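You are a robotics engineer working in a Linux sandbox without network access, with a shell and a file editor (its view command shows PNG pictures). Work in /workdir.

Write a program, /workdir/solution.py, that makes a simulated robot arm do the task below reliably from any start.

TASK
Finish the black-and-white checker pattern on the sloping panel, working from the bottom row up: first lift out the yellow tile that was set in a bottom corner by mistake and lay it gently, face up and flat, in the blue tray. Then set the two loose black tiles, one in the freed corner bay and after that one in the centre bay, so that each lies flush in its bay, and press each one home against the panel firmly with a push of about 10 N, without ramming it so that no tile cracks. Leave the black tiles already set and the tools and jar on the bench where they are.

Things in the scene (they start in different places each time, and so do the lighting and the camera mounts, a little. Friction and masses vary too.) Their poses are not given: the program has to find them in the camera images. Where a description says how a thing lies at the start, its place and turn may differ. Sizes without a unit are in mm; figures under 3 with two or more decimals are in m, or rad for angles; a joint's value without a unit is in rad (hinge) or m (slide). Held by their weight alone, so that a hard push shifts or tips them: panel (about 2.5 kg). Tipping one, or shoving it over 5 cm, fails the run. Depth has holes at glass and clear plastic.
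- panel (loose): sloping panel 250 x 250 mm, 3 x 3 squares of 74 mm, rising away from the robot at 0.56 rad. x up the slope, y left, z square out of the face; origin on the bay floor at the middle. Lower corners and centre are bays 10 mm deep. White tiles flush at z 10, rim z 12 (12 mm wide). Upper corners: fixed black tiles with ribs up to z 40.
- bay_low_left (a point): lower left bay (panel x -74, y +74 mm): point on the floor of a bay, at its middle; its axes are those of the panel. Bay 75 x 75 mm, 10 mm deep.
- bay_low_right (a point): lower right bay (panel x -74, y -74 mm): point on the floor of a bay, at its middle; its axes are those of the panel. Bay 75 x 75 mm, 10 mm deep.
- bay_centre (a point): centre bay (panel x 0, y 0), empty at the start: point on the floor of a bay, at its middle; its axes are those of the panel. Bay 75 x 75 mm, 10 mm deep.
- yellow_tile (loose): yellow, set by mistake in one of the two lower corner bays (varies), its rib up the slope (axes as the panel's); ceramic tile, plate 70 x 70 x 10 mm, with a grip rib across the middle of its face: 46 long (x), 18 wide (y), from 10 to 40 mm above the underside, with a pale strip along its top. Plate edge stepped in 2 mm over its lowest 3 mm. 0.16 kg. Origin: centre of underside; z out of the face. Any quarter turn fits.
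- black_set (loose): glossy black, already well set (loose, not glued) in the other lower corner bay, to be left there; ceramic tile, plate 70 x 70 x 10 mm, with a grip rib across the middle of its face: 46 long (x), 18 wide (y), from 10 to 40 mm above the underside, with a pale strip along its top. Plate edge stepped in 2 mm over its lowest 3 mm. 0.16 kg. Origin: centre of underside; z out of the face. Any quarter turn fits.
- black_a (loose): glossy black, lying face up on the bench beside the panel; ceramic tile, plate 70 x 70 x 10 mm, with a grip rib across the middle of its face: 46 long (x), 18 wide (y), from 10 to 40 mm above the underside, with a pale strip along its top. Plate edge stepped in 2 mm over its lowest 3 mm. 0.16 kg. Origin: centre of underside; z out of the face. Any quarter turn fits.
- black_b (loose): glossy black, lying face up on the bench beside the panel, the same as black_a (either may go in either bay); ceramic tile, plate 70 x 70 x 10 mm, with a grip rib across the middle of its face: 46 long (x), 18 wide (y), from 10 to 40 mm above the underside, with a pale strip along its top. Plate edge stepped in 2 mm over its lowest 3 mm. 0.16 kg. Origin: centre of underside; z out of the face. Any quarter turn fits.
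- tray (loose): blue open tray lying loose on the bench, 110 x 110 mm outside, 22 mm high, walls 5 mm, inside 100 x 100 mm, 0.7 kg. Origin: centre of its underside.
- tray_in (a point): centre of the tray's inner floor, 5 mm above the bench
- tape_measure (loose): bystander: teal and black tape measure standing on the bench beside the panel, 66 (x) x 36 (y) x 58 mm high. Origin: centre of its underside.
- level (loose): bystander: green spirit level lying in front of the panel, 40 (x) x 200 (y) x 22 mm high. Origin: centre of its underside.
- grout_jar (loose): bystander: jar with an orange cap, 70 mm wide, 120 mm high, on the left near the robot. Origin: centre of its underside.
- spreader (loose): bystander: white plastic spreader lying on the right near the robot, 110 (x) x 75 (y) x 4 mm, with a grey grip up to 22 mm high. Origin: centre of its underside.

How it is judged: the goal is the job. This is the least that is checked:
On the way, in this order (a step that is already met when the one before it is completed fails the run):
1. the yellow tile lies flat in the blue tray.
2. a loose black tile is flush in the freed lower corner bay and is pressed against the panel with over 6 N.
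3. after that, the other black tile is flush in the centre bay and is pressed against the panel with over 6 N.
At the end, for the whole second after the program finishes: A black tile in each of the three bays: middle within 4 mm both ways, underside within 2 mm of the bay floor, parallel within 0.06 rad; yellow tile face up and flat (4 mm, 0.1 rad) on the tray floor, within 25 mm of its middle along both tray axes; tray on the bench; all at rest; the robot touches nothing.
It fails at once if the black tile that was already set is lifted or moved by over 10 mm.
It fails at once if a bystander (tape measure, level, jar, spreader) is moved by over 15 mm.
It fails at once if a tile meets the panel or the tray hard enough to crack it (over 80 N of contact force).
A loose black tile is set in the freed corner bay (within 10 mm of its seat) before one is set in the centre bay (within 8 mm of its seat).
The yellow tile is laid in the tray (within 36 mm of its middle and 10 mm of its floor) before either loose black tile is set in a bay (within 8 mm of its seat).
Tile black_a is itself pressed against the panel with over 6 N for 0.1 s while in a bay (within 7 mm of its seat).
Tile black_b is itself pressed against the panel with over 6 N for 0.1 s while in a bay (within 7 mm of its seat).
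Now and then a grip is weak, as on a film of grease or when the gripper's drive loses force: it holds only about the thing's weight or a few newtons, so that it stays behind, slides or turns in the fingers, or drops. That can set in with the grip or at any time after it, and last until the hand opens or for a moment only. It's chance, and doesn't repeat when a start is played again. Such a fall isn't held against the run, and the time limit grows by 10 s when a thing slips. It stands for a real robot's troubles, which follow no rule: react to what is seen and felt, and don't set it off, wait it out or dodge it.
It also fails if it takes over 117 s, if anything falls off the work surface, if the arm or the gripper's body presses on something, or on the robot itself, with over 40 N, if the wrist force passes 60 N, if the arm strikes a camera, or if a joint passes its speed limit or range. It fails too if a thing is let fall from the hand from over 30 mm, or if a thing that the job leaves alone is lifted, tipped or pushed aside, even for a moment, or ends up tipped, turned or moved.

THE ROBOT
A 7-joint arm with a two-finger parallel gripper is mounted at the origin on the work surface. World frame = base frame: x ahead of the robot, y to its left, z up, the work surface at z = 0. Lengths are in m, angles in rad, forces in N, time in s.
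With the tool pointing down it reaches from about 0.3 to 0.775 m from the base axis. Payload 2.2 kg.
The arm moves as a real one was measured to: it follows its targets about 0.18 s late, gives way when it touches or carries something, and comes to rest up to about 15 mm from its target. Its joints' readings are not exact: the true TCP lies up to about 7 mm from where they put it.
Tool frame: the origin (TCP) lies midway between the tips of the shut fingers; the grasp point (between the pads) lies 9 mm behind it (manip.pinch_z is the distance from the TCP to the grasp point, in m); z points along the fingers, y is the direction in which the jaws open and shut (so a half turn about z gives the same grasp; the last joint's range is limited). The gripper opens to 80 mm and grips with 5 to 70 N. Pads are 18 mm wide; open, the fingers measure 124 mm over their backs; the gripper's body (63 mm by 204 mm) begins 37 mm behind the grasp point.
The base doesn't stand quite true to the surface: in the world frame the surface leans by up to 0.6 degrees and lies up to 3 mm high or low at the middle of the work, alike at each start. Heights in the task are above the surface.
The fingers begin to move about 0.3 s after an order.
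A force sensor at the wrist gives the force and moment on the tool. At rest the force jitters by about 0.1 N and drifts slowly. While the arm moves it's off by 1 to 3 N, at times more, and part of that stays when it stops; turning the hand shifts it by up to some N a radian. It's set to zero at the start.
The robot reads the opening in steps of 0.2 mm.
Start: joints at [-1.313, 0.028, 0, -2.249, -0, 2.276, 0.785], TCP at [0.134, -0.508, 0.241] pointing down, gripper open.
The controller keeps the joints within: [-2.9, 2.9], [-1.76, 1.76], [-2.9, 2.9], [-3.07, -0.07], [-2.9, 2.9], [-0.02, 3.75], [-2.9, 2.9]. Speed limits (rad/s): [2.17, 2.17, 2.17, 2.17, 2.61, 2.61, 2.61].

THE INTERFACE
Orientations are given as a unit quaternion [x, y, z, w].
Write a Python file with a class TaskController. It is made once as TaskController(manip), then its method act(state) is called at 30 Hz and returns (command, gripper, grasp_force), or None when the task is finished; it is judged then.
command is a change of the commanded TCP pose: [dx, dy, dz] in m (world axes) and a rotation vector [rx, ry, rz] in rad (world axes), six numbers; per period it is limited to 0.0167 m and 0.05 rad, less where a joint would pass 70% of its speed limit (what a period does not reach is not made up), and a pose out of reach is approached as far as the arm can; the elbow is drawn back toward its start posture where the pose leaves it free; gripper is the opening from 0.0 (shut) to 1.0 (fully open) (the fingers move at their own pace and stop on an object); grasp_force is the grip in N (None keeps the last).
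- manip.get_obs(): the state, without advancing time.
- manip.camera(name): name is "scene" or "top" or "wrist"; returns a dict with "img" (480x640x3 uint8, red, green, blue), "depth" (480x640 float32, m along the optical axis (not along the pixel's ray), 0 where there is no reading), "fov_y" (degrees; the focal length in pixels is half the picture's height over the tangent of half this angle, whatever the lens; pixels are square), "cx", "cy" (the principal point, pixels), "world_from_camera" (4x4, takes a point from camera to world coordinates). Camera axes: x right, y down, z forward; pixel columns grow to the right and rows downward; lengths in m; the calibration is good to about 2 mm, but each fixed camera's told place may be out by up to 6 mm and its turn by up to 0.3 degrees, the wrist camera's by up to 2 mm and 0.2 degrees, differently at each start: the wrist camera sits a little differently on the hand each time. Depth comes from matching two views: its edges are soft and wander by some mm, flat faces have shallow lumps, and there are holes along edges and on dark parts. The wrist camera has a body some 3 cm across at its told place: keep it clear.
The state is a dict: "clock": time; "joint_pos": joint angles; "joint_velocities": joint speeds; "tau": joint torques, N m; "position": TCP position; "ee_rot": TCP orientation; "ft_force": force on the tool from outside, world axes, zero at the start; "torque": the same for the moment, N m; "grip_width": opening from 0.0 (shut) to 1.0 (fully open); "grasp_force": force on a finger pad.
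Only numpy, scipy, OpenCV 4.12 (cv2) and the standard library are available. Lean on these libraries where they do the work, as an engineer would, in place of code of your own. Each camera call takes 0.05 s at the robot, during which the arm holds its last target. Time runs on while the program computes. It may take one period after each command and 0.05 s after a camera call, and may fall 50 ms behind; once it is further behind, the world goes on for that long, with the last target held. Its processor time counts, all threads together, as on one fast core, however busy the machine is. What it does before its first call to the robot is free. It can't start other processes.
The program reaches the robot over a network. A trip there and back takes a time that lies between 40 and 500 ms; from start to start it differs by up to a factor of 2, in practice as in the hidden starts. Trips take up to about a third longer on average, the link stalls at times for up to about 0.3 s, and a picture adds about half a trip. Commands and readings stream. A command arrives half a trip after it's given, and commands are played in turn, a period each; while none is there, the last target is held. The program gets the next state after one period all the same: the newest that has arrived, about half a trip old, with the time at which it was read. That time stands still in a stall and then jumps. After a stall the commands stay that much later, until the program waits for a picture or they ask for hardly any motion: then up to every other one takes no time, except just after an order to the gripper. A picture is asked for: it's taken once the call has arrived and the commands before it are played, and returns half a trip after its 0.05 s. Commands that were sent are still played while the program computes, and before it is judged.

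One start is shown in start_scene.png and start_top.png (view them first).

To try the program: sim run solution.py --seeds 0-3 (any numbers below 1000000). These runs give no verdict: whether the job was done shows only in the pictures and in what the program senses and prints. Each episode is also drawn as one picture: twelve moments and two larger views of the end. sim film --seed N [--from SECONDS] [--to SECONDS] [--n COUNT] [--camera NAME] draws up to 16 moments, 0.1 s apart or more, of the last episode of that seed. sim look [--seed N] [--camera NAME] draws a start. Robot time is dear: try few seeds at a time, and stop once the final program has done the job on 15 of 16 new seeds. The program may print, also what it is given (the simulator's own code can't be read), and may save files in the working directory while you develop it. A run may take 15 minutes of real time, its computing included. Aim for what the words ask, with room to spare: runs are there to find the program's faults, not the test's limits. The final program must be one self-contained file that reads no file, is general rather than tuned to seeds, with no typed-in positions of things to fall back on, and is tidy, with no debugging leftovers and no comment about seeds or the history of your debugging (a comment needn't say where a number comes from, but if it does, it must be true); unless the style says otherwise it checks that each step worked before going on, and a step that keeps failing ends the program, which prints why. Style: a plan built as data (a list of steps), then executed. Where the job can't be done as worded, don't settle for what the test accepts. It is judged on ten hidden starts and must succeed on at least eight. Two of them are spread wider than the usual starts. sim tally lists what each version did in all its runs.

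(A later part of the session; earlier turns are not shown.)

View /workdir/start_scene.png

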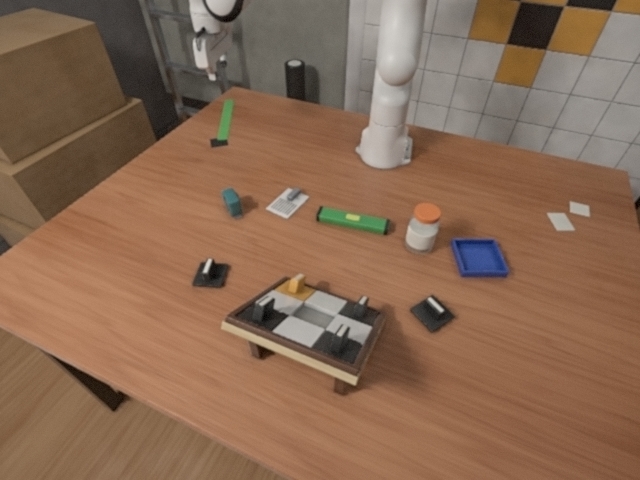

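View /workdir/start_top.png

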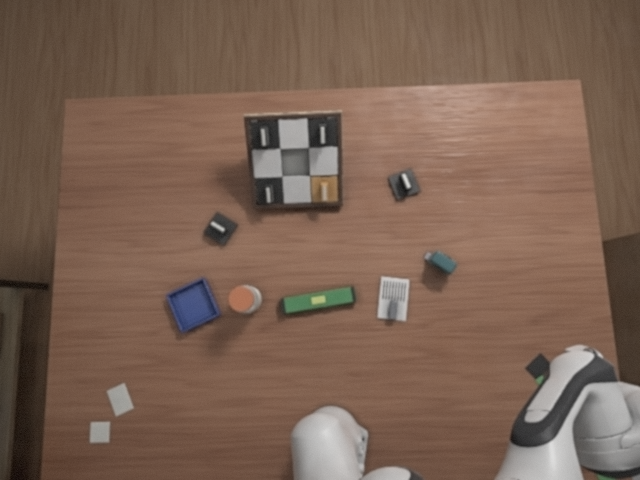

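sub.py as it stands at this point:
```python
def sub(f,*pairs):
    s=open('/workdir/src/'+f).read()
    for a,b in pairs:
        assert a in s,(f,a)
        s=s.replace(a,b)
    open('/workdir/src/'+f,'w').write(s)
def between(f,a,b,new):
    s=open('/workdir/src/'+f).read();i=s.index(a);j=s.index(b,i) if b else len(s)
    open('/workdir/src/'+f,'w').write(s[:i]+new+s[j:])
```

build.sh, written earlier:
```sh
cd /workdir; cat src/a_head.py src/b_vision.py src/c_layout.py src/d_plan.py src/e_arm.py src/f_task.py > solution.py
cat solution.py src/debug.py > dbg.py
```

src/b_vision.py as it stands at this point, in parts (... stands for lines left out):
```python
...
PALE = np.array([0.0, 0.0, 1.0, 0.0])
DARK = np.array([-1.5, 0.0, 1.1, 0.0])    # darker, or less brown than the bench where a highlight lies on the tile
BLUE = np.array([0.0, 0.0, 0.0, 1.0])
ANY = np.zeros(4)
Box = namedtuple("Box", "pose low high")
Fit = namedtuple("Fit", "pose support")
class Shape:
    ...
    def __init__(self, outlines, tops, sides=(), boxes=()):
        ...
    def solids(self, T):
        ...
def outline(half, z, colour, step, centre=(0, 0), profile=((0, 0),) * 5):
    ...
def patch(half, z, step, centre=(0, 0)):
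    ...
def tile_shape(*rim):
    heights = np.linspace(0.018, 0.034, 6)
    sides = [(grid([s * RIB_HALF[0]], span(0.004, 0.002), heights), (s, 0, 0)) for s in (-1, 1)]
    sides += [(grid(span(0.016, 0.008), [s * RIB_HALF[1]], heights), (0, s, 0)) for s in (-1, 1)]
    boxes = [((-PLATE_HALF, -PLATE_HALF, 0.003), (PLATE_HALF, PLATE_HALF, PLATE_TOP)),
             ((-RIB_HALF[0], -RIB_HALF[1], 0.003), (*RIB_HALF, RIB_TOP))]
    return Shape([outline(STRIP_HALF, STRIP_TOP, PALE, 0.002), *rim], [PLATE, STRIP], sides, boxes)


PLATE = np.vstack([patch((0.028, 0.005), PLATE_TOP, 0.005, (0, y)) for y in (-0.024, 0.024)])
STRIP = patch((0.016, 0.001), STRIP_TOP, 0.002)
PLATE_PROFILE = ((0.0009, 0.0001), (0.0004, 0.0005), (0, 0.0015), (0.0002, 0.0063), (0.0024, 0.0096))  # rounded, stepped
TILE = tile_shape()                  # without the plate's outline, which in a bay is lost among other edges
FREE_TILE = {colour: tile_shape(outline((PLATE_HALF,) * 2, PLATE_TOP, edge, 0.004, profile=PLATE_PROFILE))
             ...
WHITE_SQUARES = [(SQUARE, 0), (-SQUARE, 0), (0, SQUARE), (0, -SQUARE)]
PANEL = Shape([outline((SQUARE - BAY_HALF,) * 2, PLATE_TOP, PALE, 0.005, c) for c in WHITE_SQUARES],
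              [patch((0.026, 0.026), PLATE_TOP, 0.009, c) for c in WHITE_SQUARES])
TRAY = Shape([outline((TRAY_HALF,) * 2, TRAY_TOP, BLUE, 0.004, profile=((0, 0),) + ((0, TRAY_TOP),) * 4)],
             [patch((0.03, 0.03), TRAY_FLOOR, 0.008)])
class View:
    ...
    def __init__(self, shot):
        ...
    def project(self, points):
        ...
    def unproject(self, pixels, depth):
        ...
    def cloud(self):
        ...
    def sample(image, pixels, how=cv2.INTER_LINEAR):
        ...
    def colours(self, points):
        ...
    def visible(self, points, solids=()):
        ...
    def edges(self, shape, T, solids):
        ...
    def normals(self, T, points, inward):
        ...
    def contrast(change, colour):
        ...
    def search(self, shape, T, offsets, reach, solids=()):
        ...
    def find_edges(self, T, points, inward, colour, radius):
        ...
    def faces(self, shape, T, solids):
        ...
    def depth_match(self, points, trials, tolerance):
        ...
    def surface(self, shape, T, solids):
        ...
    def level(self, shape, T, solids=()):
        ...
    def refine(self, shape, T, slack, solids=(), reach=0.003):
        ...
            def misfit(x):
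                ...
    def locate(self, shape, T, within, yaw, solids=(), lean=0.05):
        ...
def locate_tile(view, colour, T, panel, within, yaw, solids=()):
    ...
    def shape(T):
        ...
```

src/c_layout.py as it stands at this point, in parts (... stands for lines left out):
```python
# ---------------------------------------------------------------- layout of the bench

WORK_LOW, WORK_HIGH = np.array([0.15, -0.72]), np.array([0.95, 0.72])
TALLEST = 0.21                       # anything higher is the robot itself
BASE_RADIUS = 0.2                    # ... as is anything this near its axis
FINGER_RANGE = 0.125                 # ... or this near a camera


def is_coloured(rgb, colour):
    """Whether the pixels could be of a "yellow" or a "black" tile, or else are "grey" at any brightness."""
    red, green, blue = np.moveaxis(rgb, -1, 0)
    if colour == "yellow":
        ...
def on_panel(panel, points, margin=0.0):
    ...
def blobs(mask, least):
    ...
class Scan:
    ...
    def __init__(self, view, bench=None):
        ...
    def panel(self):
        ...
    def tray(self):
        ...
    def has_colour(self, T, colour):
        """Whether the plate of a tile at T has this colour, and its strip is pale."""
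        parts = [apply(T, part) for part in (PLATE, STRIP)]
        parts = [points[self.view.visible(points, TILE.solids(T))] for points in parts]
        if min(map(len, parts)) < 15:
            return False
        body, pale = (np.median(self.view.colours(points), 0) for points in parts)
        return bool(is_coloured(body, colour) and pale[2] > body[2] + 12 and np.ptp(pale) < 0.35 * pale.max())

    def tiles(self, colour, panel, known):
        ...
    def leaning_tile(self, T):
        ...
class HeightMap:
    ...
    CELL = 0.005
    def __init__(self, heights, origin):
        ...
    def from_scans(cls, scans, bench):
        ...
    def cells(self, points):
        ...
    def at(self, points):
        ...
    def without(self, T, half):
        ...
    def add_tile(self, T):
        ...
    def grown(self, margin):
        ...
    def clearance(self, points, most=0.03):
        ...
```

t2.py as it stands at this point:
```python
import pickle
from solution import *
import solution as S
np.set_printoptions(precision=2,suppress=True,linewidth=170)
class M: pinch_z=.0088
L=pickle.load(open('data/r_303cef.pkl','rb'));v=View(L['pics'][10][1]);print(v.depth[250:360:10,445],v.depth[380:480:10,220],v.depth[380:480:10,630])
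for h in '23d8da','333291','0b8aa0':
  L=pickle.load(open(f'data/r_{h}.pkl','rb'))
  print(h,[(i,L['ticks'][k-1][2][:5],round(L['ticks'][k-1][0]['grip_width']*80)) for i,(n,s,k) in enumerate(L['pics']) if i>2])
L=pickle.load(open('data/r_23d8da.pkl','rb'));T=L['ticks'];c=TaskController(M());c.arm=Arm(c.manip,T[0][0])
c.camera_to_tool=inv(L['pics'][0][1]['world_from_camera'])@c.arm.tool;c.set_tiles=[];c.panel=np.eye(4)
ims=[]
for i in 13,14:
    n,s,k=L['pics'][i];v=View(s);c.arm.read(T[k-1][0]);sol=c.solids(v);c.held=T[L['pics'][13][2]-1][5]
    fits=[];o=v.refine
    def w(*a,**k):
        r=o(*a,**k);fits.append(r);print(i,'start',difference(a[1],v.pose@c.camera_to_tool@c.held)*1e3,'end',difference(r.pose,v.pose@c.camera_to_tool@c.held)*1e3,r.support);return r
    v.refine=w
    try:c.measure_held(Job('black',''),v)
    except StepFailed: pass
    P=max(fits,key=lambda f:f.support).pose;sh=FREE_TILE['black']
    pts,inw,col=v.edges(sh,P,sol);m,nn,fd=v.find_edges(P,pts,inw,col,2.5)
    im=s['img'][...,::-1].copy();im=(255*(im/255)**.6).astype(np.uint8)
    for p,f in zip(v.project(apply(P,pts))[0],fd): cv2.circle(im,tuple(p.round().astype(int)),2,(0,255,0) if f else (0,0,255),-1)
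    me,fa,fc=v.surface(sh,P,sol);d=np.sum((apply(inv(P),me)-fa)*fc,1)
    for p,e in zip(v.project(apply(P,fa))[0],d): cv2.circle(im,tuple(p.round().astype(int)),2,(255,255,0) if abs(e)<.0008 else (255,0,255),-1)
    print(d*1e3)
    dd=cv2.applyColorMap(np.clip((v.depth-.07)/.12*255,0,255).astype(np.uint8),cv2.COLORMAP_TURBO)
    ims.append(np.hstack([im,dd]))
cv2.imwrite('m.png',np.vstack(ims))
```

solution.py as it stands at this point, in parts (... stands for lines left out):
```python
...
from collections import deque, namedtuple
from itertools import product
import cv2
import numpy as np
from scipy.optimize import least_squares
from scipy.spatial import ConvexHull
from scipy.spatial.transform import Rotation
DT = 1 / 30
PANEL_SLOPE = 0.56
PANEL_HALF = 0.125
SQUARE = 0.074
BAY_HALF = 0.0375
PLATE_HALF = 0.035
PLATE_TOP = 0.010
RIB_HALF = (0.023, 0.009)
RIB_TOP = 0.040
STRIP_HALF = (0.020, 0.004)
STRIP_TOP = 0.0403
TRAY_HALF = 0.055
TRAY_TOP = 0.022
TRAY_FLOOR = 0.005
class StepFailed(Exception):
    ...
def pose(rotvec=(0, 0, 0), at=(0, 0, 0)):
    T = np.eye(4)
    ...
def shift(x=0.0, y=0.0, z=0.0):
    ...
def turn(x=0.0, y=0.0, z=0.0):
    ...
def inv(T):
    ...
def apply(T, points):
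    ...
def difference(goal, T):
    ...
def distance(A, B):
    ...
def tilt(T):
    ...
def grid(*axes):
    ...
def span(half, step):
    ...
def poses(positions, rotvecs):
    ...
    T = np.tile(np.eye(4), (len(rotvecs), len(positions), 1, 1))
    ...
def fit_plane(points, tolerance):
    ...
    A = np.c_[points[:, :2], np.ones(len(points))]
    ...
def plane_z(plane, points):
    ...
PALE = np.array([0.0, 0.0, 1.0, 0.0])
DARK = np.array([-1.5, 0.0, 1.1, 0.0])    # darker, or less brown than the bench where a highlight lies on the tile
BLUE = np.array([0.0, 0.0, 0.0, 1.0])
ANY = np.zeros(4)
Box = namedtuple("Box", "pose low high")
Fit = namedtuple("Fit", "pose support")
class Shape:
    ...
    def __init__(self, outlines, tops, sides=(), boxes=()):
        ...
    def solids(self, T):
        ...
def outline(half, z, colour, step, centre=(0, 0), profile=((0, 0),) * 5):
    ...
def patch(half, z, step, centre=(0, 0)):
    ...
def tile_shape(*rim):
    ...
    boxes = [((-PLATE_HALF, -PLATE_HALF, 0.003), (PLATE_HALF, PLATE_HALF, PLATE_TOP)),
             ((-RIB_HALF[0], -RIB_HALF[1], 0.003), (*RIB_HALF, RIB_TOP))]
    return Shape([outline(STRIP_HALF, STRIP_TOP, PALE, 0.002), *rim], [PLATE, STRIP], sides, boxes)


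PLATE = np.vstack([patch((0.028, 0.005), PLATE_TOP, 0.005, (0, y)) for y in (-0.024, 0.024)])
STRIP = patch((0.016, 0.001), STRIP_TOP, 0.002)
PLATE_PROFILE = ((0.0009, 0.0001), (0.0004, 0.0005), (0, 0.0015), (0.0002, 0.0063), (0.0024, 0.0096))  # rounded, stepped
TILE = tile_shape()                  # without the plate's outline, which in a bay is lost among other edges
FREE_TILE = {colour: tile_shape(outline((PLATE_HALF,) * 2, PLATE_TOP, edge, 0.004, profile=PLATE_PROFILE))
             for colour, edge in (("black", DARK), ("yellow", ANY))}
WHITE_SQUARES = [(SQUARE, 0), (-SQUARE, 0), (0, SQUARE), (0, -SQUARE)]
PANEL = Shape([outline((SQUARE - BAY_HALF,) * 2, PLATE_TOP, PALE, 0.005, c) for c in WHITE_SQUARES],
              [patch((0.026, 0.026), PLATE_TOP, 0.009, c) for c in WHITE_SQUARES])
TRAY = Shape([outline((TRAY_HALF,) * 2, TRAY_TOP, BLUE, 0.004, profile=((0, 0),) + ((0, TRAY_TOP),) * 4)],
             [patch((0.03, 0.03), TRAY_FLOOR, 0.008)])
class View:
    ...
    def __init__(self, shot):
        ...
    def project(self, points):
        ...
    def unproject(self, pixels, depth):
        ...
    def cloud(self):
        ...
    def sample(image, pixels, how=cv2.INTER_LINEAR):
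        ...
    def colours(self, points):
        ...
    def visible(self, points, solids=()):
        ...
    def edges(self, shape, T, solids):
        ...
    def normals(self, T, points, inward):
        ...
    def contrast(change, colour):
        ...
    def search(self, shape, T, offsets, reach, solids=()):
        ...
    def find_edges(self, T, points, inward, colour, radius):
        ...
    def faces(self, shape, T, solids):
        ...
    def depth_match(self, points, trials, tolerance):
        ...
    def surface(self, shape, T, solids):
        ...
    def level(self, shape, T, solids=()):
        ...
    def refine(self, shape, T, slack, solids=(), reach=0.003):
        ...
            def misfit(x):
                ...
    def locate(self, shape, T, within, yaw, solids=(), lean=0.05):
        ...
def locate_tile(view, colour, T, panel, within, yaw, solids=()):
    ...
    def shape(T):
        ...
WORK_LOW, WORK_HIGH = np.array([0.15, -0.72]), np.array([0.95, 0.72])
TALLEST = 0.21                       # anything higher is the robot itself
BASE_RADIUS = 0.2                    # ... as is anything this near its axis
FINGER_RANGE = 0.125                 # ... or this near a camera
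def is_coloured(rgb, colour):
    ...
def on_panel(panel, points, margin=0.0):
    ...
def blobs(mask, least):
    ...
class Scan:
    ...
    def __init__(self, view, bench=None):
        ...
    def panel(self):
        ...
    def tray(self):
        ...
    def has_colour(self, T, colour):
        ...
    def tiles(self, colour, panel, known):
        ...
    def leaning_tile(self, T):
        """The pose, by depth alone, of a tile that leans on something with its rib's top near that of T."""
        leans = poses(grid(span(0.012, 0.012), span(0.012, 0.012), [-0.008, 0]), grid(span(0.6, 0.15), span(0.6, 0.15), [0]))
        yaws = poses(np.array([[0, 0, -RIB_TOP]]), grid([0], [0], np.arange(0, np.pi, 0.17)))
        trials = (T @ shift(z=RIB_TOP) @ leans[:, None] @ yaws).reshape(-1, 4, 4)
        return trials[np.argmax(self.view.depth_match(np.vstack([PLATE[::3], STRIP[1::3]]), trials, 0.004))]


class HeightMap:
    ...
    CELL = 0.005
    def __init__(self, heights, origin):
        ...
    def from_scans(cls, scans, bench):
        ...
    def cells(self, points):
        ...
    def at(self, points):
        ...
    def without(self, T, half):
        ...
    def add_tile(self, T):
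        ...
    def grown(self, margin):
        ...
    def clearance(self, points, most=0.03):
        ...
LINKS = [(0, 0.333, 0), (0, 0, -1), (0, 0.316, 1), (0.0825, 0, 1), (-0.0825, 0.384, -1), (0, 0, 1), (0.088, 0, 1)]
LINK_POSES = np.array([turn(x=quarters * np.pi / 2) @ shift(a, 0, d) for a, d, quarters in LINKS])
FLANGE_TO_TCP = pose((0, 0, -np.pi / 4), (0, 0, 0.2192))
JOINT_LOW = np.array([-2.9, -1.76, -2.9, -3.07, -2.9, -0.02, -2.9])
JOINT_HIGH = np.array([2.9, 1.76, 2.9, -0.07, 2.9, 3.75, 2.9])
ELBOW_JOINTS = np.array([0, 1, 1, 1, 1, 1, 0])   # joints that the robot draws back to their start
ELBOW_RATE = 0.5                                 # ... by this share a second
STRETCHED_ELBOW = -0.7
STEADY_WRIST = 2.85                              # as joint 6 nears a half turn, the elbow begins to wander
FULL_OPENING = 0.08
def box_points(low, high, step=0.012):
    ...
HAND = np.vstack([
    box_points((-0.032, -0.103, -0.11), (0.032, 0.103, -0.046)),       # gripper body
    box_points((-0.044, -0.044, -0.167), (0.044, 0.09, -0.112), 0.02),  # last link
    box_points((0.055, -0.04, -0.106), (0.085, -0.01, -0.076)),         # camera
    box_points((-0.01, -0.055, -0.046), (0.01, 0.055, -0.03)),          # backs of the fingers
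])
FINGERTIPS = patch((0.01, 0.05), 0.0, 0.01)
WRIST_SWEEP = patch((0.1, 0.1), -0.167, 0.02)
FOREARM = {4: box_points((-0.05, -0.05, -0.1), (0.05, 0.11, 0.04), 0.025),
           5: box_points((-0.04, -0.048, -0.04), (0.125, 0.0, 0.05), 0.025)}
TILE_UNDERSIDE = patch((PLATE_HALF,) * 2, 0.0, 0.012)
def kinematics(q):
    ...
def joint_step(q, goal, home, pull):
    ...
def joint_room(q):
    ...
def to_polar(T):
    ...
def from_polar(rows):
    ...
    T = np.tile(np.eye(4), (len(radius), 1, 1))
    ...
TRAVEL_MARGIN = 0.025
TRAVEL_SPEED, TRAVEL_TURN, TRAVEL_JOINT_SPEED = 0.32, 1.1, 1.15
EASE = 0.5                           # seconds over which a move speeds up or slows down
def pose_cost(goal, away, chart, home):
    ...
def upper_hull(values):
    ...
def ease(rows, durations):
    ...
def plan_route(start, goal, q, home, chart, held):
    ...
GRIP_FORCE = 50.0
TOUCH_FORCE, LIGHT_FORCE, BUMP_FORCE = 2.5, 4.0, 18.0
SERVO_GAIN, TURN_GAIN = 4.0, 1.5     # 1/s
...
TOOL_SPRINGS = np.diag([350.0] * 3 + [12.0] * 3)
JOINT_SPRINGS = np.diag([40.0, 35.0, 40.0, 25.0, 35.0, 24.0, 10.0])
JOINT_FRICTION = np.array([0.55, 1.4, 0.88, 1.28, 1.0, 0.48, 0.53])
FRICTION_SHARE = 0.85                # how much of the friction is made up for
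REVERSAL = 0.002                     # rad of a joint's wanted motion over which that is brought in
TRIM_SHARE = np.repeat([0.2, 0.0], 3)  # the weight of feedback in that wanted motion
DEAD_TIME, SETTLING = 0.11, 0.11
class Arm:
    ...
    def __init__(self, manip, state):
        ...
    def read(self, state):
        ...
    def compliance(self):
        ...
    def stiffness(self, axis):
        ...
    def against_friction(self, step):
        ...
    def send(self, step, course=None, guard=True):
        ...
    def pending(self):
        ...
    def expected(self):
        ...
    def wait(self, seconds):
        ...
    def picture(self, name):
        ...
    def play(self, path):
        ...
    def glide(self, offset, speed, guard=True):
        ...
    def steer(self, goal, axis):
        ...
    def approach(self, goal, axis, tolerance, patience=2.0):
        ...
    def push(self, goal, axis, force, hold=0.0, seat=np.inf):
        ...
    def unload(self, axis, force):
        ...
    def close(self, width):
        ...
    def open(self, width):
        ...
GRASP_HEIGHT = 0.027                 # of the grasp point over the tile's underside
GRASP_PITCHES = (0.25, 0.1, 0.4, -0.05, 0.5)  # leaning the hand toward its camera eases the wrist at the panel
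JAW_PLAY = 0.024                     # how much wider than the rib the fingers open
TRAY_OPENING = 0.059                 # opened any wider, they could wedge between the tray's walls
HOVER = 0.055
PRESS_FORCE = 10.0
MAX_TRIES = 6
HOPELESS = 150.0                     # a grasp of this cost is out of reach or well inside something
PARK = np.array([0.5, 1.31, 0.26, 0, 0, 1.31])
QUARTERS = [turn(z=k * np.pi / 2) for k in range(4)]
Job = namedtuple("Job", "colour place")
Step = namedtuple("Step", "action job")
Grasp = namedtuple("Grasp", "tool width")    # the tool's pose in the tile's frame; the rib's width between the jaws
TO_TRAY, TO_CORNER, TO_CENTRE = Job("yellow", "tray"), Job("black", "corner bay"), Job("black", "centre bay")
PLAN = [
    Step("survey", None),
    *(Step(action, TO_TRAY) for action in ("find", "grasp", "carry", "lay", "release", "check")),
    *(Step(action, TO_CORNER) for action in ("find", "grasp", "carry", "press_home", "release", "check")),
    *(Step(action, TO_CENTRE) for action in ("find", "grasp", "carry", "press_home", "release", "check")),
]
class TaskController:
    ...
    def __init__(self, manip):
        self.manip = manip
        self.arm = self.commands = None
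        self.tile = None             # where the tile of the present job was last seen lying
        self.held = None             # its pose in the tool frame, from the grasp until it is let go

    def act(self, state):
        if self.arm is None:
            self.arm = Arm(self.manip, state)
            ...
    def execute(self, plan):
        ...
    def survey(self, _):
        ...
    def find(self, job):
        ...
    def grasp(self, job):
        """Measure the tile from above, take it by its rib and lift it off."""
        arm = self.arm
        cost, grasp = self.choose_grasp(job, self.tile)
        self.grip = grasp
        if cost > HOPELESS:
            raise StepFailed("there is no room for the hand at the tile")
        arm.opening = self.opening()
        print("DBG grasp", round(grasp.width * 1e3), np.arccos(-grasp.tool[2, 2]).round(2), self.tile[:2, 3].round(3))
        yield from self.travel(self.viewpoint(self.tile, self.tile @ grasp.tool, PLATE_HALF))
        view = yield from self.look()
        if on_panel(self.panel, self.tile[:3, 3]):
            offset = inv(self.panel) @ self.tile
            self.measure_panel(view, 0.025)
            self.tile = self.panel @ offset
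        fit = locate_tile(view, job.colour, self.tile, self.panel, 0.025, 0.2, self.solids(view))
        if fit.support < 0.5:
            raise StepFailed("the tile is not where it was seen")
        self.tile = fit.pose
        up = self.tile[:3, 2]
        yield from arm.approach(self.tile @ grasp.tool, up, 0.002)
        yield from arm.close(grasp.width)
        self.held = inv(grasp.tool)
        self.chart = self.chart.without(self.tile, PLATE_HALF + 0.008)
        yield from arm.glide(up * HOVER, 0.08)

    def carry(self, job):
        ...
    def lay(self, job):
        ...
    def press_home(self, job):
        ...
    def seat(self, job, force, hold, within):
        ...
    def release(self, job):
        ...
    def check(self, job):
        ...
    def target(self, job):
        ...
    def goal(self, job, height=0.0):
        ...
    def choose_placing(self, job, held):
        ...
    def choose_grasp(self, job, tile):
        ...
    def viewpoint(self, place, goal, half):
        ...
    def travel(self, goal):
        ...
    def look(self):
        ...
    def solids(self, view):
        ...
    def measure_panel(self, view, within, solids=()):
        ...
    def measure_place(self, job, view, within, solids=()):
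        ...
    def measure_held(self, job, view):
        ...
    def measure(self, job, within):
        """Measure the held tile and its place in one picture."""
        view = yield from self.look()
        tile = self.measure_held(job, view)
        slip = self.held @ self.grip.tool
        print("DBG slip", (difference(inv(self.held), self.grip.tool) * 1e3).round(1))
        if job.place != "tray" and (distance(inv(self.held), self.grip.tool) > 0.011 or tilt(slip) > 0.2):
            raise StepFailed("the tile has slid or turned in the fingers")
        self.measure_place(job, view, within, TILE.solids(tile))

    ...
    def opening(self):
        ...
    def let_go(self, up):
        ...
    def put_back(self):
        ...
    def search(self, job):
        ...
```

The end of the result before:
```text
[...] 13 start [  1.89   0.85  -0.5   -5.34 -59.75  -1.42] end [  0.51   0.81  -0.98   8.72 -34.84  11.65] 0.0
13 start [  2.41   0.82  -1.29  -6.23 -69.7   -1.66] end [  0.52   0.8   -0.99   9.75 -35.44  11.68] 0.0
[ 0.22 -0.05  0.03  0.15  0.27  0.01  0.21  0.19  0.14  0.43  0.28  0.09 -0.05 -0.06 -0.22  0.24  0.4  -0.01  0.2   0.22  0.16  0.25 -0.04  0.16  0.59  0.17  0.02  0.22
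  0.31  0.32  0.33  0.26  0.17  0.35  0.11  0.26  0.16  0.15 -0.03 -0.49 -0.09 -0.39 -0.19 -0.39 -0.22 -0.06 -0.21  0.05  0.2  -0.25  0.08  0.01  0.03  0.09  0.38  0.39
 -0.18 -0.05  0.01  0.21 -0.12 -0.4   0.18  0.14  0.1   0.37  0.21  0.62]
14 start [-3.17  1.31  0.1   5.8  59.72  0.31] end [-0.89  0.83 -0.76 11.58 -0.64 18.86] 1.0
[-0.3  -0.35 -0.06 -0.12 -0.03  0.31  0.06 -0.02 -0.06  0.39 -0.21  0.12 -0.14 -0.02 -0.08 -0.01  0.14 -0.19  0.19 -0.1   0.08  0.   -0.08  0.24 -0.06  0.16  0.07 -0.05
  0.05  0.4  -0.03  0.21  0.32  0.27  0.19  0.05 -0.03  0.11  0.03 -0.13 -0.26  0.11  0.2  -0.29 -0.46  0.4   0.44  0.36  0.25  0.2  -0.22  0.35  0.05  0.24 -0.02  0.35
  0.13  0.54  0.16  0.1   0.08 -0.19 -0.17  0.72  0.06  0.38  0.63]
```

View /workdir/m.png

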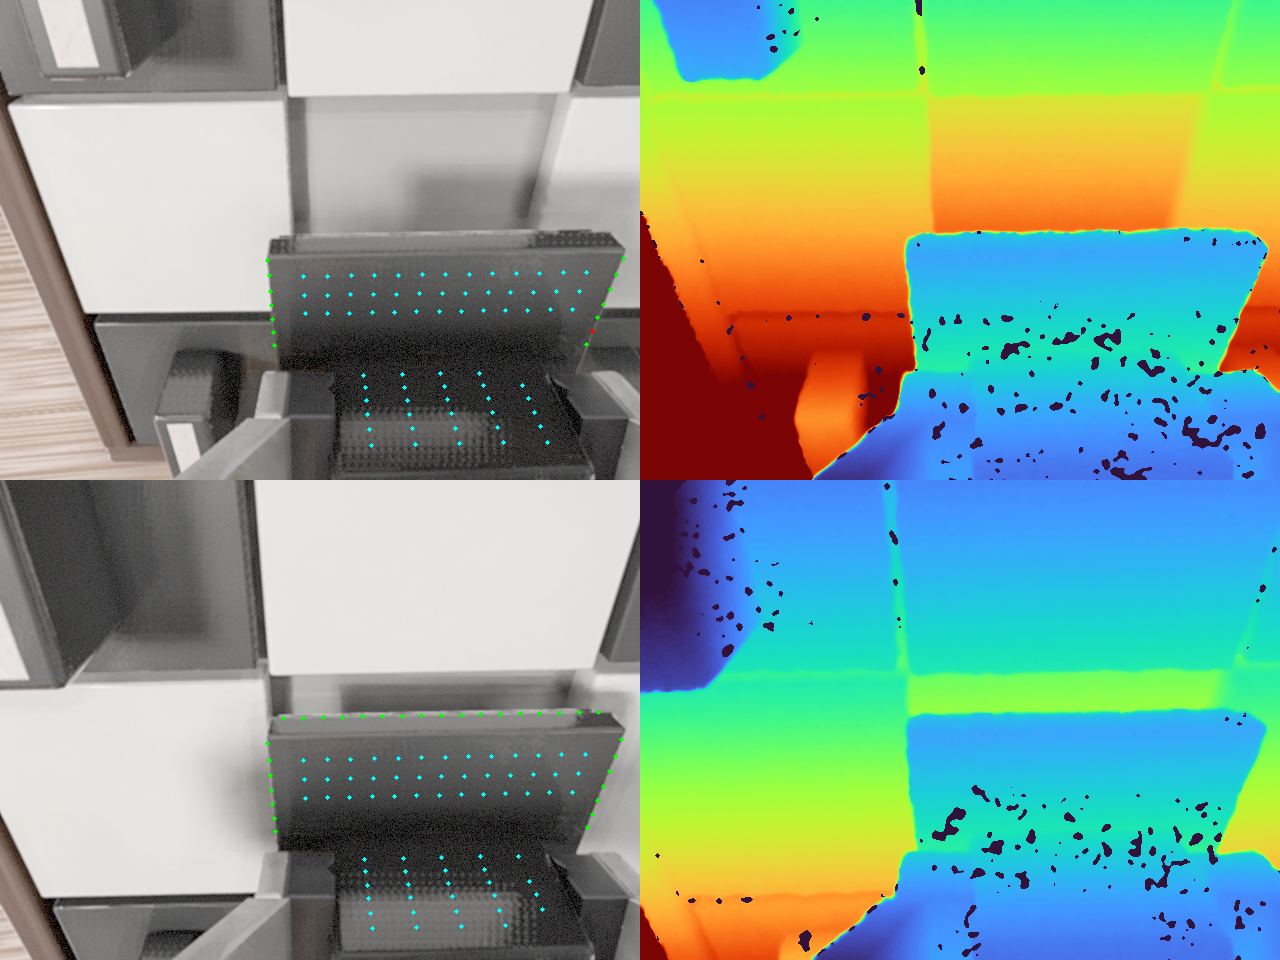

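```bash
cd /workdir; export OMP_NUM_THREADS=1; python - <<'E'
from sub import *
sub('b_vision.py',("""    boxes = [((-PLATE_HALF, -PLATE_HALF, 0.003), (PLATE_HALF, PLATE_HALF, PLATE_TOP)),
""","""    core = PLATE_HALF - 0.001        # so that the plate does not hide its own outline
    boxes = [((-core, -core, 0.003), (core, core, PLATE_TOP)),
"""))
sub('c_layout.py',("FINGER_RANGE = 0.125 ","FINGER_RANGE = 0.105 "),
("is_coloured(body, colour) and pale[2] > body[2] + 12 and np.ptp(pale) < 0.35 * pale.max())","is_coloured(body, colour) and np.abs(pale - body).max() > 12 and np.ptp(pale) < 0.35 * pale.max())"),
("and its strip is pale.","and its strip shows grey against it."))
E
sh build.sh; python pert.py; python rev.py 26430c 303cef 075902 0b8aa0 23d8da 333291 a4844c b455b4 dc2b75 7ec96b | grep -E "held|not" | grep -E "23d8da|0b8aa0|not| 0\.[0-7]. (PA|TR|0)"; python off.py data/start{0..11}.pkl | grep survey
```

```text
84 support [0.7 0.8 1. ] scan time [0.2 2.7]
0b8aa0 6 black 0.74 4 [1.9 0.8] 1 1.9 0.36
23d8da 15 black 0.98 3 [55.5  0. ] 1 0.0 0.13
dc2b75 6 black 0.94 0  2 0.0 0.31
dc2b75 8 black 0.94 0  2 0.0 0.25
dc2b75 9 black 0.94 0  2 0.0 0.32
dc2b75 10 black 0.94 0  2 0.0 0.36
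26430c #4 carry.measur held [ -0.3   0.2  -0.4   8.7 -27.6  10.3] 0.95 TRAY 0.87 d [-0.  -6.8  0.1] 0.17s
26430c #11 carry.measur held [ -0.5  -0.3  -0.9  -9.4 -13.7   4.1] 1.00 PANEL 1.00 d [0.  0.  0.1] 0.16s
26430c #12 press_home.m held [-1.3 -0.7 -0.5 -8.5  6.6 29. ] 0.79 PANEL 0.89 d [-0.2 -0.  -0.5] 0.17s
26430c #15 carry.measur held [-2.4 -0.   1.4 -3.3 19.4  6.4] 0.98 PANEL 0.94 d [0.1 0.  0.1] 0.14s
26430c #16 press_home.m held [-2.6 -0.2  1.4 -6.1 22.4  6.6] 0.91 PANEL 0.75 d [ 0.2 -0.   0.2] 0.17s
075902 #4 carry.measur held [ -0.7   0.9  -2.1   6.7 -24.4  -2.8] 0.86 TRAY 1.00 d [18.4  0.   0.2] 0.13s
075902 #8 carry.measur held [ 0.   0.7 -0.8 -0.7 -2.  -2.5] 1.00 TRAY 0.88 d [0.2 0.2 0.4] 0.16s
075902 #11 carry.measur held [ 1.3  0.7 -0.2 -2.1 -9.4  0.8] 1.00 PANEL 1.00 d [ 0.  -0.   0.1] 0.16s
075902 #12 press_home.m held [ 1.3  0.7 -0.2 -1.4 -9.4  1.2] 1.00 PANEL 0.86 d [0.1 0.1 0.1] 0.18s
075902 #15 carry.measur held [-0.9  0.4  0.2 -1.6 15.3  2.1] 0.82 PANEL 0.88 d [0.  0.1 0.2] 0.14s
075902 #16 press_home.m held [-1.2  0.6  0.4 -0.5 24.4 -3.9] 0.88 PANEL 0.89 d [ 0.1 -0.   0.1] 0.17s
0b8aa0 #4 carry.measur held [ -1.1   0.7  -0.4  -2.1 -32.    5.5] 1.00 TRAY 0.95 d [ 0.1 -0.  -0.1] 0.18s
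0b8aa0 #7 carry.measur held [  0.8   1.   -1.7 -14.2  -5.6  -4.1] 0.97 PANEL 0.84 d [0. 0. 0.] 0.18s
0b8aa0 #8 press_home.m held [ 0.8  1.4 -1.4 -2.9 -6.5 -5.7] 0.99 PANEL 0.97 d [-0.1 -0.  -0.2] 0.19s
0b8aa0 #11 carry.measur held [-3.   0.9 -1.5  1.6  9.9 -3.7] 0.98 PANEL 0.82 d [-0. -0. -0.] 0.18s
0b8aa0 #12 press_home.m held [-3.   0.8 -1.6  1.4  8.1 -2.8] 0.96 PANEL 0.80 d [ 0. -0.  0.] 0.16s
23d8da #4 carry.measur held [ -1.3   0.6   0.    9.9 -10.2   9.9] 1.00 TRAY 0.83 d [ 0.  -0.1 -0.1] 0.16s
23d8da #9 carry.measur held [-1.5 -0.4 -1.3  1.2  6.9 -0.3] 1.00 PANEL 0.96 d [-0. -0. -0.] 0.15s
23d8da #10 press_home.m held [-1.4 -0.2 -1.3  2.3  5.6 -1.1] 0.92 PANEL 0.94 d [-0. -0.  0.] 0.15s
23d8da #13 carry.measur held [-0.9 -0.9 -0.3  9.2 14.8  5.3] 0.70 PANEL 0.85 d [ 0. -0.  0.] 0.16s
23d8da #14 press_home.m held [-0.7 -1.2 -0.1 -0.6 20.   9.5] 1.00 PANEL 0.73 d [ 0. -0.  0.] 0.14s
333291 #12 carry.measur held [-2.3  2.2 -1.9  0.1  9.9 -3.6] 0.75 PANEL 0.90 d [-0.  0.  0.] 0.14s
a4844c #4 carry.measur held [-1.3  0.7  0.6  5.  -7.9  2.7] 0.93 TRAY 0.81 d [ 0. -0. -0.] 0.19s
dc2b75 #4 carry.measur held [  0.4   0.4   0.7  -2.2 -17.3   0.7] 0.94 TRAY 0.86 d [-0. -0.  0.] 0.12s
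7ec96b #7 carry.measur held [-0.5  2.6 -0.7 -2.  -6.1 -2. ] 0.94 PANEL 0.92 d [0.1 0.  0.2] 0.19s
7ec96b #10 carry.measur held [-1.   2.2 -1.2 -9.   1.4 -2.4] 0.73 PANEL 0.84 d [-0.  0.  0.] 0.20s
data/start0.pkl survey 2.23 [0.513 0.063] 0.074 [ 0.422 -0.409] [array([ 0.578, -0.384]), array([0.375, 0.423])]
data/start1.pkl survey 2.48 [0.52  0.114] -0.074 [0.68  0.222] [array([0.533, 0.413]), array([ 0.549, -0.381])]
data/start2.pkl survey 0.80 [0.699 0.066] -0.074 [0.418 0.245] [array([ 0.555, -0.303]), array([ 0.572, -0.423])]
data/start3.pkl survey 0.94 [ 0.571 -0.027] -0.074 [0.494 0.262] [array([ 0.388, -0.324]), array([0.65 , 0.217])]
data/start4.pkl survey 0.93 [ 0.707 -0.028] 0.074 [ 0.524 -0.366] [array([0.481, 0.288]), array([ 0.606, -0.25 ])]
data/start5.pkl survey 0.83 [0.499 0.125] -0.074 [0.6 0.4] [array([ 0.48 , -0.328]), array([0.38 , 0.376])]
data/start6.pkl survey 0.99 [ 0.673 -0.026] -0.074 [0.536 0.226] [array([0.386, 0.292]), array([ 0.349, -0.371])]
data/start7.pkl survey 0.96 [0.611 0.114] 0.074 [0.543 0.355] [array([ 0.683, -0.209]), array([0.398, 0.227])]
data/start8.pkl survey 0.76 [ 0.589 -0.024] 0.074 [ 0.392 -0.414] [array([0.379, 0.338]), array([ 0.608, -0.302])]
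data/start9.pkl survey 0.87 [ 0.645 -0.068] 0.074 [ 0.341 -0.354] [array([ 0.511, -0.364]), array([0.559, 0.353])]
data/start10.pkl survey 1.32 [ 0.549 -0.06 ] 0.074 [ 0.535 -0.403] [array([ 0.674, -0.217]), array([0.443, 0.434])]
data/start11.pkl survey 0.87 [ 0.679 -0.079] 0.074 [0.555 0.395] [array([ 0.515, -0.324]), array([0.337, 0.316])]
```

```bash
cd /workdir; export OMP_NUM_THREADS=1; cat > t2.py <<'E'
import pickle
from solution import *
import solution as S
np.set_printoptions(precision=1,suppress=True,linewidth=170)
class M: pinch_z=.0088
ims=[]
for h,i,colr in ('075902',11,'black'),('075902',4,'yellow'),('26430c',4,'yellow'),('7ec96b',7,'black'),('23d8da',13,'black'),('23d8da',9,'black'):
    L=pickle.load(open(f'data/r_{h}.pkl','rb'));T=L['ticks'];c=TaskController(M());c.arm=Arm(c.manip,T[0][0])
    c.camera_to_tool=inv(L['pics'][0][1]['world_from_camera'])@c.arm.tool;c.set_tiles=[];c.panel=np.eye(4)
    n,s,k=L['pics'][i];v=View(s);c.arm.read(T[k-1][0]);sol=c.solids(v);c.held=T[k-1][5]
    P=c.measure_held(Job(colr,''),v);sh=FREE_TILE[colr]
    pts,inw,col=v.edges(sh,P,sol);m,nn,fd=v.find_edges(P,pts,inw,col,2.5)
    im=s['img'][...,::-1].copy();im=(255*(im/255)**.6).astype(np.uint8);im=cv2.resize(im,None,fx=2,fy=2,interpolation=cv2.INTER_CUBIC)
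    for p,f in zip(v.project(apply(P,pts))[0],fd): cv2.circle(im,tuple((p*2+.5).round().astype(int)),2,(0,255,0) if f else (0,0,255),-1)
    me,fa,fc=v.surface(sh,P,sol);d=np.sum((apply(inv(P),me)-fa)*fc,1)
    for p,e in zip(v.project(apply(P,fa))[0],d): cv2.circle(im,tuple((2*p).round().astype(int)),2,(255,255,0) if abs(e)<.0008 else (255,0,255),-1)
    up=fc[:,2]==1;ax=0 if h+str(i)!='23d8da13' else 1
    print(h,i,'top resid slope mrad',np.polyfit(fa[up,ax],d[up],1)*1e3,'side',np.mean(d[~up])*1e3,(~up).sum(),'edge z',np.unique(pts[:,2].round(4))*1e3,'eye',apply(inv(P),v.eye[None])*1e3)
    ims.append(im[380:960,480:1280])
cv2.imwrite('m.png',np.vstack([np.hstack(ims[k:k+2]) for k in (0,2,4)]))
E
python t2.py
```

View /workdir/m.png

```text
075902 11 top resid slope mrad [-10.    0.2] side -0.4710360140363112 30 edge z [ 0.4  8.5  9.5 40.3] eye [[96.1 24.2 74.6]]
075902 4 top resid slope mrad [-21.6   0.4] side -0.18679169985577568 30 edge z [ 0.4  8.5  9.5 40.3] eye [[99.2 25.  74.8]]
26430c 4 top resid slope mrad [-26.2   0.4] side -0.1375405815644525 30 edge z [ 0.4  8.5  9.5 40.3] eye [[99.2 24.6 72.8]]
7ec96b 7 top resid slope mrad [-1.8  0.1] side -0.29175571757745167 30 edge z [ 0.4  8.5  9.5 40.3] eye [[97.5 22.6 75.4]]
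23d8da 13 top resid slope mrad [ 6.2 -0.1] side 0.07826413808457 29 edge z [3.7 8.5 9.5] eye [[-25.1  90.2  88.3]]
23d8da 9 top resid slope mrad [-1.1  0.1] side -0.3173851458521633 26 edge z [ 0.4  8.5  9.5 40.3] eye [[-95.6 -24.7  75.9]]
```

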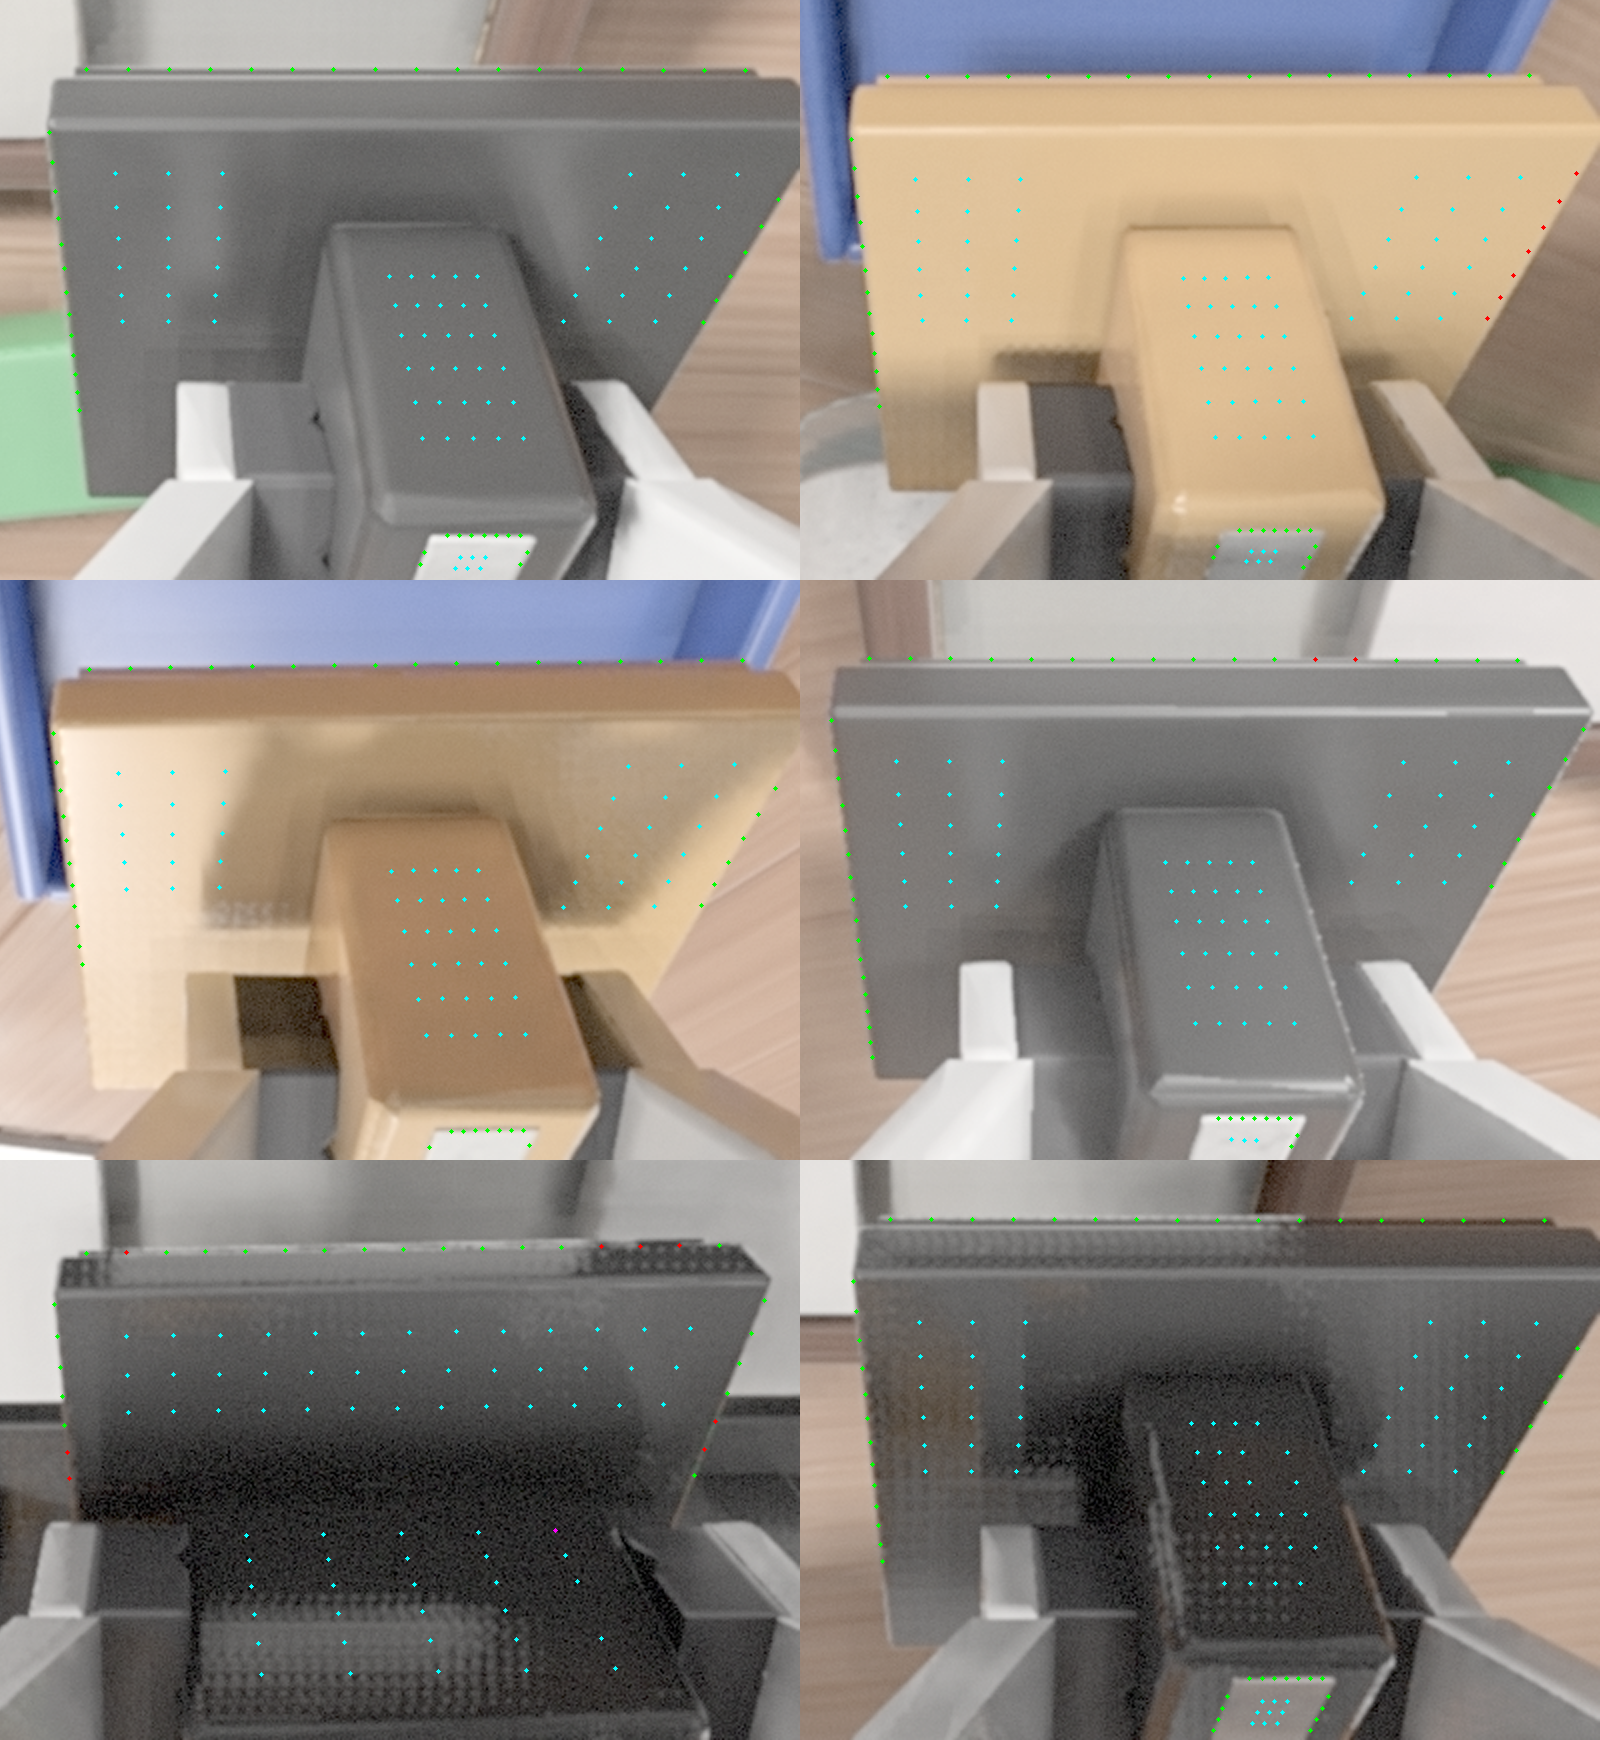

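```bash
cd /workdir; export OMP_NUM_THREADS=1; cat > t3.py <<'E'
import pickle,glob
from solution import *
import solution as S
np.set_printoptions(precision=1,suppress=True,linewidth=200)
class M: pinch_z=.0088
D=[]
for f in sorted(glob.glob('data/r_*.pkl')):
    if '49a79d' in f: continue
    L=pickle.load(open(f,'rb'));T=L['ticks']
    for i,(n,s,k) in enumerate(L['pics']):
        if i>2 and T[k-1][2].startswith('carry'):
            col='yellow' if any('yellow' in e[2] for e in L['ev'] if e[1]==i) or i==4 or (i==8 and '075902' in f) else 'black'
            D.append((L['pics'][0][1],T[0][0],s,T[k-1],col))
for last in (.0024,.0096),(.0022,.0098),(.002,.01),(.004,.009):
    prof=PLATE_PROFILE[:4]+(last,)
    for colour, edge in (("black", DARK), ("yellow", ANY)): FREE_TILE[colour]=tile_shape(outline((PLATE_HALF,) * 2, PLATE_TOP, edge, 0.004, profile=prof))
    R=[]
    for s0,st0,s,t,col in D:
        c=TaskController(M());c.arm=Arm(c.manip,st0);c.camera_to_tool=inv(s0['world_from_camera'])@c.arm.tool;c.set_tiles=[];c.panel=np.eye(4)
        v=View(s);c.arm.read(t[0]);sol=c.solids(v);c.held=t[5];P=c.measure_held(Job(col,''),v);sh=FREE_TILE[col]
        me,fa,fc=v.surface(sh,P,sol);d=np.sum((apply(inv(P),me)-fa)*fc,1);up=fc[:,2]==1
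        fw=apply(inv(P),v.eye[None])[0];ax=np.argmax(abs(fw[:2]))
        R.append([np.polyfit(fa[up,ax]*np.sign(fw[ax]),d[up],1)[0],d[up].mean(),d[~up].mean(),*difference(c.held@inv(t[5]),np.eye(4))[[0,2,4]],v.refine(sh,P,np.ones(6)*.003,sol,.002).support/10])
    R=np.array(R)*1e3;print(last,len(R),'mean',R.mean(0),'sd',R.std(0),'min sup',R[:,-1].min())
E
python t3.py
```

```text
(0.0024, 0.0096) 32 mean [-7.2  0.1 -0.2 -0.7  1.1  7.4 93.3] sd [10.8  0.1  0.1  0.9  1.  12.   8.5] min sup 69.92409867172677
(0.0022, 0.0098) 32 mean [ 0.5  0.  -0.1 -0.9  0.9 -1.2 92.9] sd [8.7 0.1 0.1 0.9 1.  9.6 9.8] min sup 54.83870967741935
(0.002, 0.01) 32 mean [ 10.6  -0.    0.   -1.2   0.7 -11.2  92.5] sd [ 8.6  0.1  0.1  0.9  1.   9.6 10.2] min sup 54.83870967741935
(0.004, 0.009) 32 mean [-10.1   0.1  -0.3  -0.6   1.1  10.2  84. ] sd [20.6  0.1  0.3  1.1  1.  20.6 12.1] min sup 51.74825174825174
```

```bash
cd /workdir; export OMP_NUM_THREADS=1; python - <<'E'
from sub import *
sub('b_vision.py',("PLATE_PROFILE = ((0.0009, 0.0001), (0.0004, 0.0005), (0, 0.0015), (0.0002, 0.0063), (0.0024, 0.0096))  # rounded, stepped",
"# The plate's edge is rounded above and stepped in below.\nPLATE_PROFILE = ((0.0009, 0.0001), (0.0004, 0.0005), (0, 0.0015), (0.0002, 0.0063), (0.0022, 0.0098))"))
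sub('f_task.py',("""        print("DBG grasp", round(grasp.width * 1e3), np.arccos(-grasp.tool[2, 2]).round(2), self.tile[:2, 3].round(3))
""",""),("""        print("DBG slip", (difference(inv(self.held), self.grip.tool) * 1e3).round(1))
""",""),
("""        self.held = None             # its pose in the tool frame, from the grasp until it is let go
""","""        self.held = None             # its pose in the tool frame, from the grasp until it is let go
        self.grip = None             # the Grasp chosen for it
        self.placing = None          # the quarter turn with which it is to be set down
        self.load = 0.0              # the force with which it was last pushed
"""))
sub('c_layout.py',("""        leans = poses(grid(span(0.012, 0.012), span(0.012, 0.012), [-0.008, 0]), grid(span(0.6, 0.15), span(0.6, 0.15), [0]))
""","""        aside, lean = span(0.012, 0.012), span(0.6, 0.15)
        leans = poses(grid(aside, aside, [-0.008, 0]), grid(lean, lean, [0]))
"""))
E
sh build.sh; awk 'length>120{print FILENAME":"FNR": "length}' solution.py; python - <<'E'
import re,ast
s=open('/workdir/solution.py').read();t=ast.parse(s)
names=set()
for n in ast.walk(t):
    if isinstance(n,(ast.FunctionDef,ast.ClassDef)): names.add(n.name)
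    if isinstance(n,ast.Name) and isinstance(n.ctx,ast.Store): names.add(n.id)
    if isinstance(n,ast.Attribute) and isinstance(n.ctx,ast.Store): names.add(n.attr)
print([n for n in names if len(re.findall(r'\b'+n+r'\b',s))<2])
E
sim run dbg.py --seeds 100-103
```

```text
['act', 'TaskController']
seed 100: ran (53.52 s, 2.33 s of it while the program computed)
  peaks (forces smoothed over 0.04 s; joint_speed as a share of its limit): {'wrist_N': 12.97, 'joint_speed': 0.51}
  printed:
    18.5 s: yellow tile in the tray: 2.1 mm off the middle, 1.2 mm high, tilted 0.003 rad
    31.7 s: pressed with 12.2 N
    34.3 s: black tile in the corner bay: 2.9 mm off the middle, -0.1 mm high, tilted 0.006 rad
    49.4 s: pressed with 13.0 N
    52.0 s: black tile in the centre bay: 2.7 mm off the middle, 0.1 mm high, tilted 0.007 rad
    Finished after 52.0 s
    log 929705 trip 0.29
seed 101: ran (63.52 s, 2.63 s of it while the program computed)
  peaks (forces smoothed over 0.04 s; joint_speed as a share of its limit): {'wrist_N': 11.98, 'joint_speed': 0.52}
  printed:
    18.8 s: yellow tile in the tray: 0.8 mm off the middle, 0.6 mm high, tilted 0.014 rad
    34.8 s: pressed with 12.0 N
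    37.4 s: black tile in the corner bay: 2.9 mm off the middle, -0.1 mm high, tilted 0.001 rad
    43.5 s: grasp (black tile to centre bay) failed: the tile slipped out of the fingers
    59.5 s: pressed with 10.5 N
    62.0 s: black tile in the centre bay: 2.6 mm off the middle, -0.0 mm high, tilted 0.003 rad
    Finished after 62.0 s
    log 6e45ad trip 0.24
seed 102: ran (52.68 s, 2.07 s of it while the program computed)
  peaks (forces smoothed over 0.04 s; joint_speed as a share of its limit): {'wrist_N': 10.69, 'joint_speed': 0.56}
  printed:
    17.3 s: yellow tile in the tray: 1.6 mm off the middle, 1.1 mm high, tilted 0.010 rad
    33.0 s: pressed with 9.3 N
    35.2 s: black tile in the corner bay: 2.8 mm off the middle, -0.2 mm high, tilted 0.004 rad
    49.0 s: pressed with 10.6 N
    51.2 s: black tile in the centre bay: 2.7 mm off the middle, 0.1 mm high, tilted 0.004 rad
    Finished after 51.2 s
    log 807cee trip 0.15
seed 103: ran (55.98 s, 2.32 s of it while the program computed)
  peaks (forces smoothed over 0.04 s; joint_speed as a share of its limit): {'wrist_N': 15.58, 'joint_speed': 0.54}
  printed:
    18.0 s: yellow tile in the tray: 2.7 mm off the middle, 1.6 mm high, tilted 0.005 rad
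    32.1 s: pressed with 14.8 N
    34.6 s: black tile in the corner bay: 2.8 mm off the middle, -0.0 mm high, tilted 0.009 rad
    51.7 s: pressed with 11.8 N
    54.4 s: black tile in the centre bay: 2.8 mm off the middle, 0.1 mm high, tilted 0.008 rad
    Finished after 54.4 s
    log da2c2a trip 0.26
seed 100 drawn, picture: /workdir/pics/film_32_100.png
seed 101 drawn, picture: /workdir/pics/film_32_101.png
seed 102 drawn, picture: /workdir/pics/film_32_102.png
seed 103 drawn, picture: /workdir/pics/film_32_103.png
4 run
```

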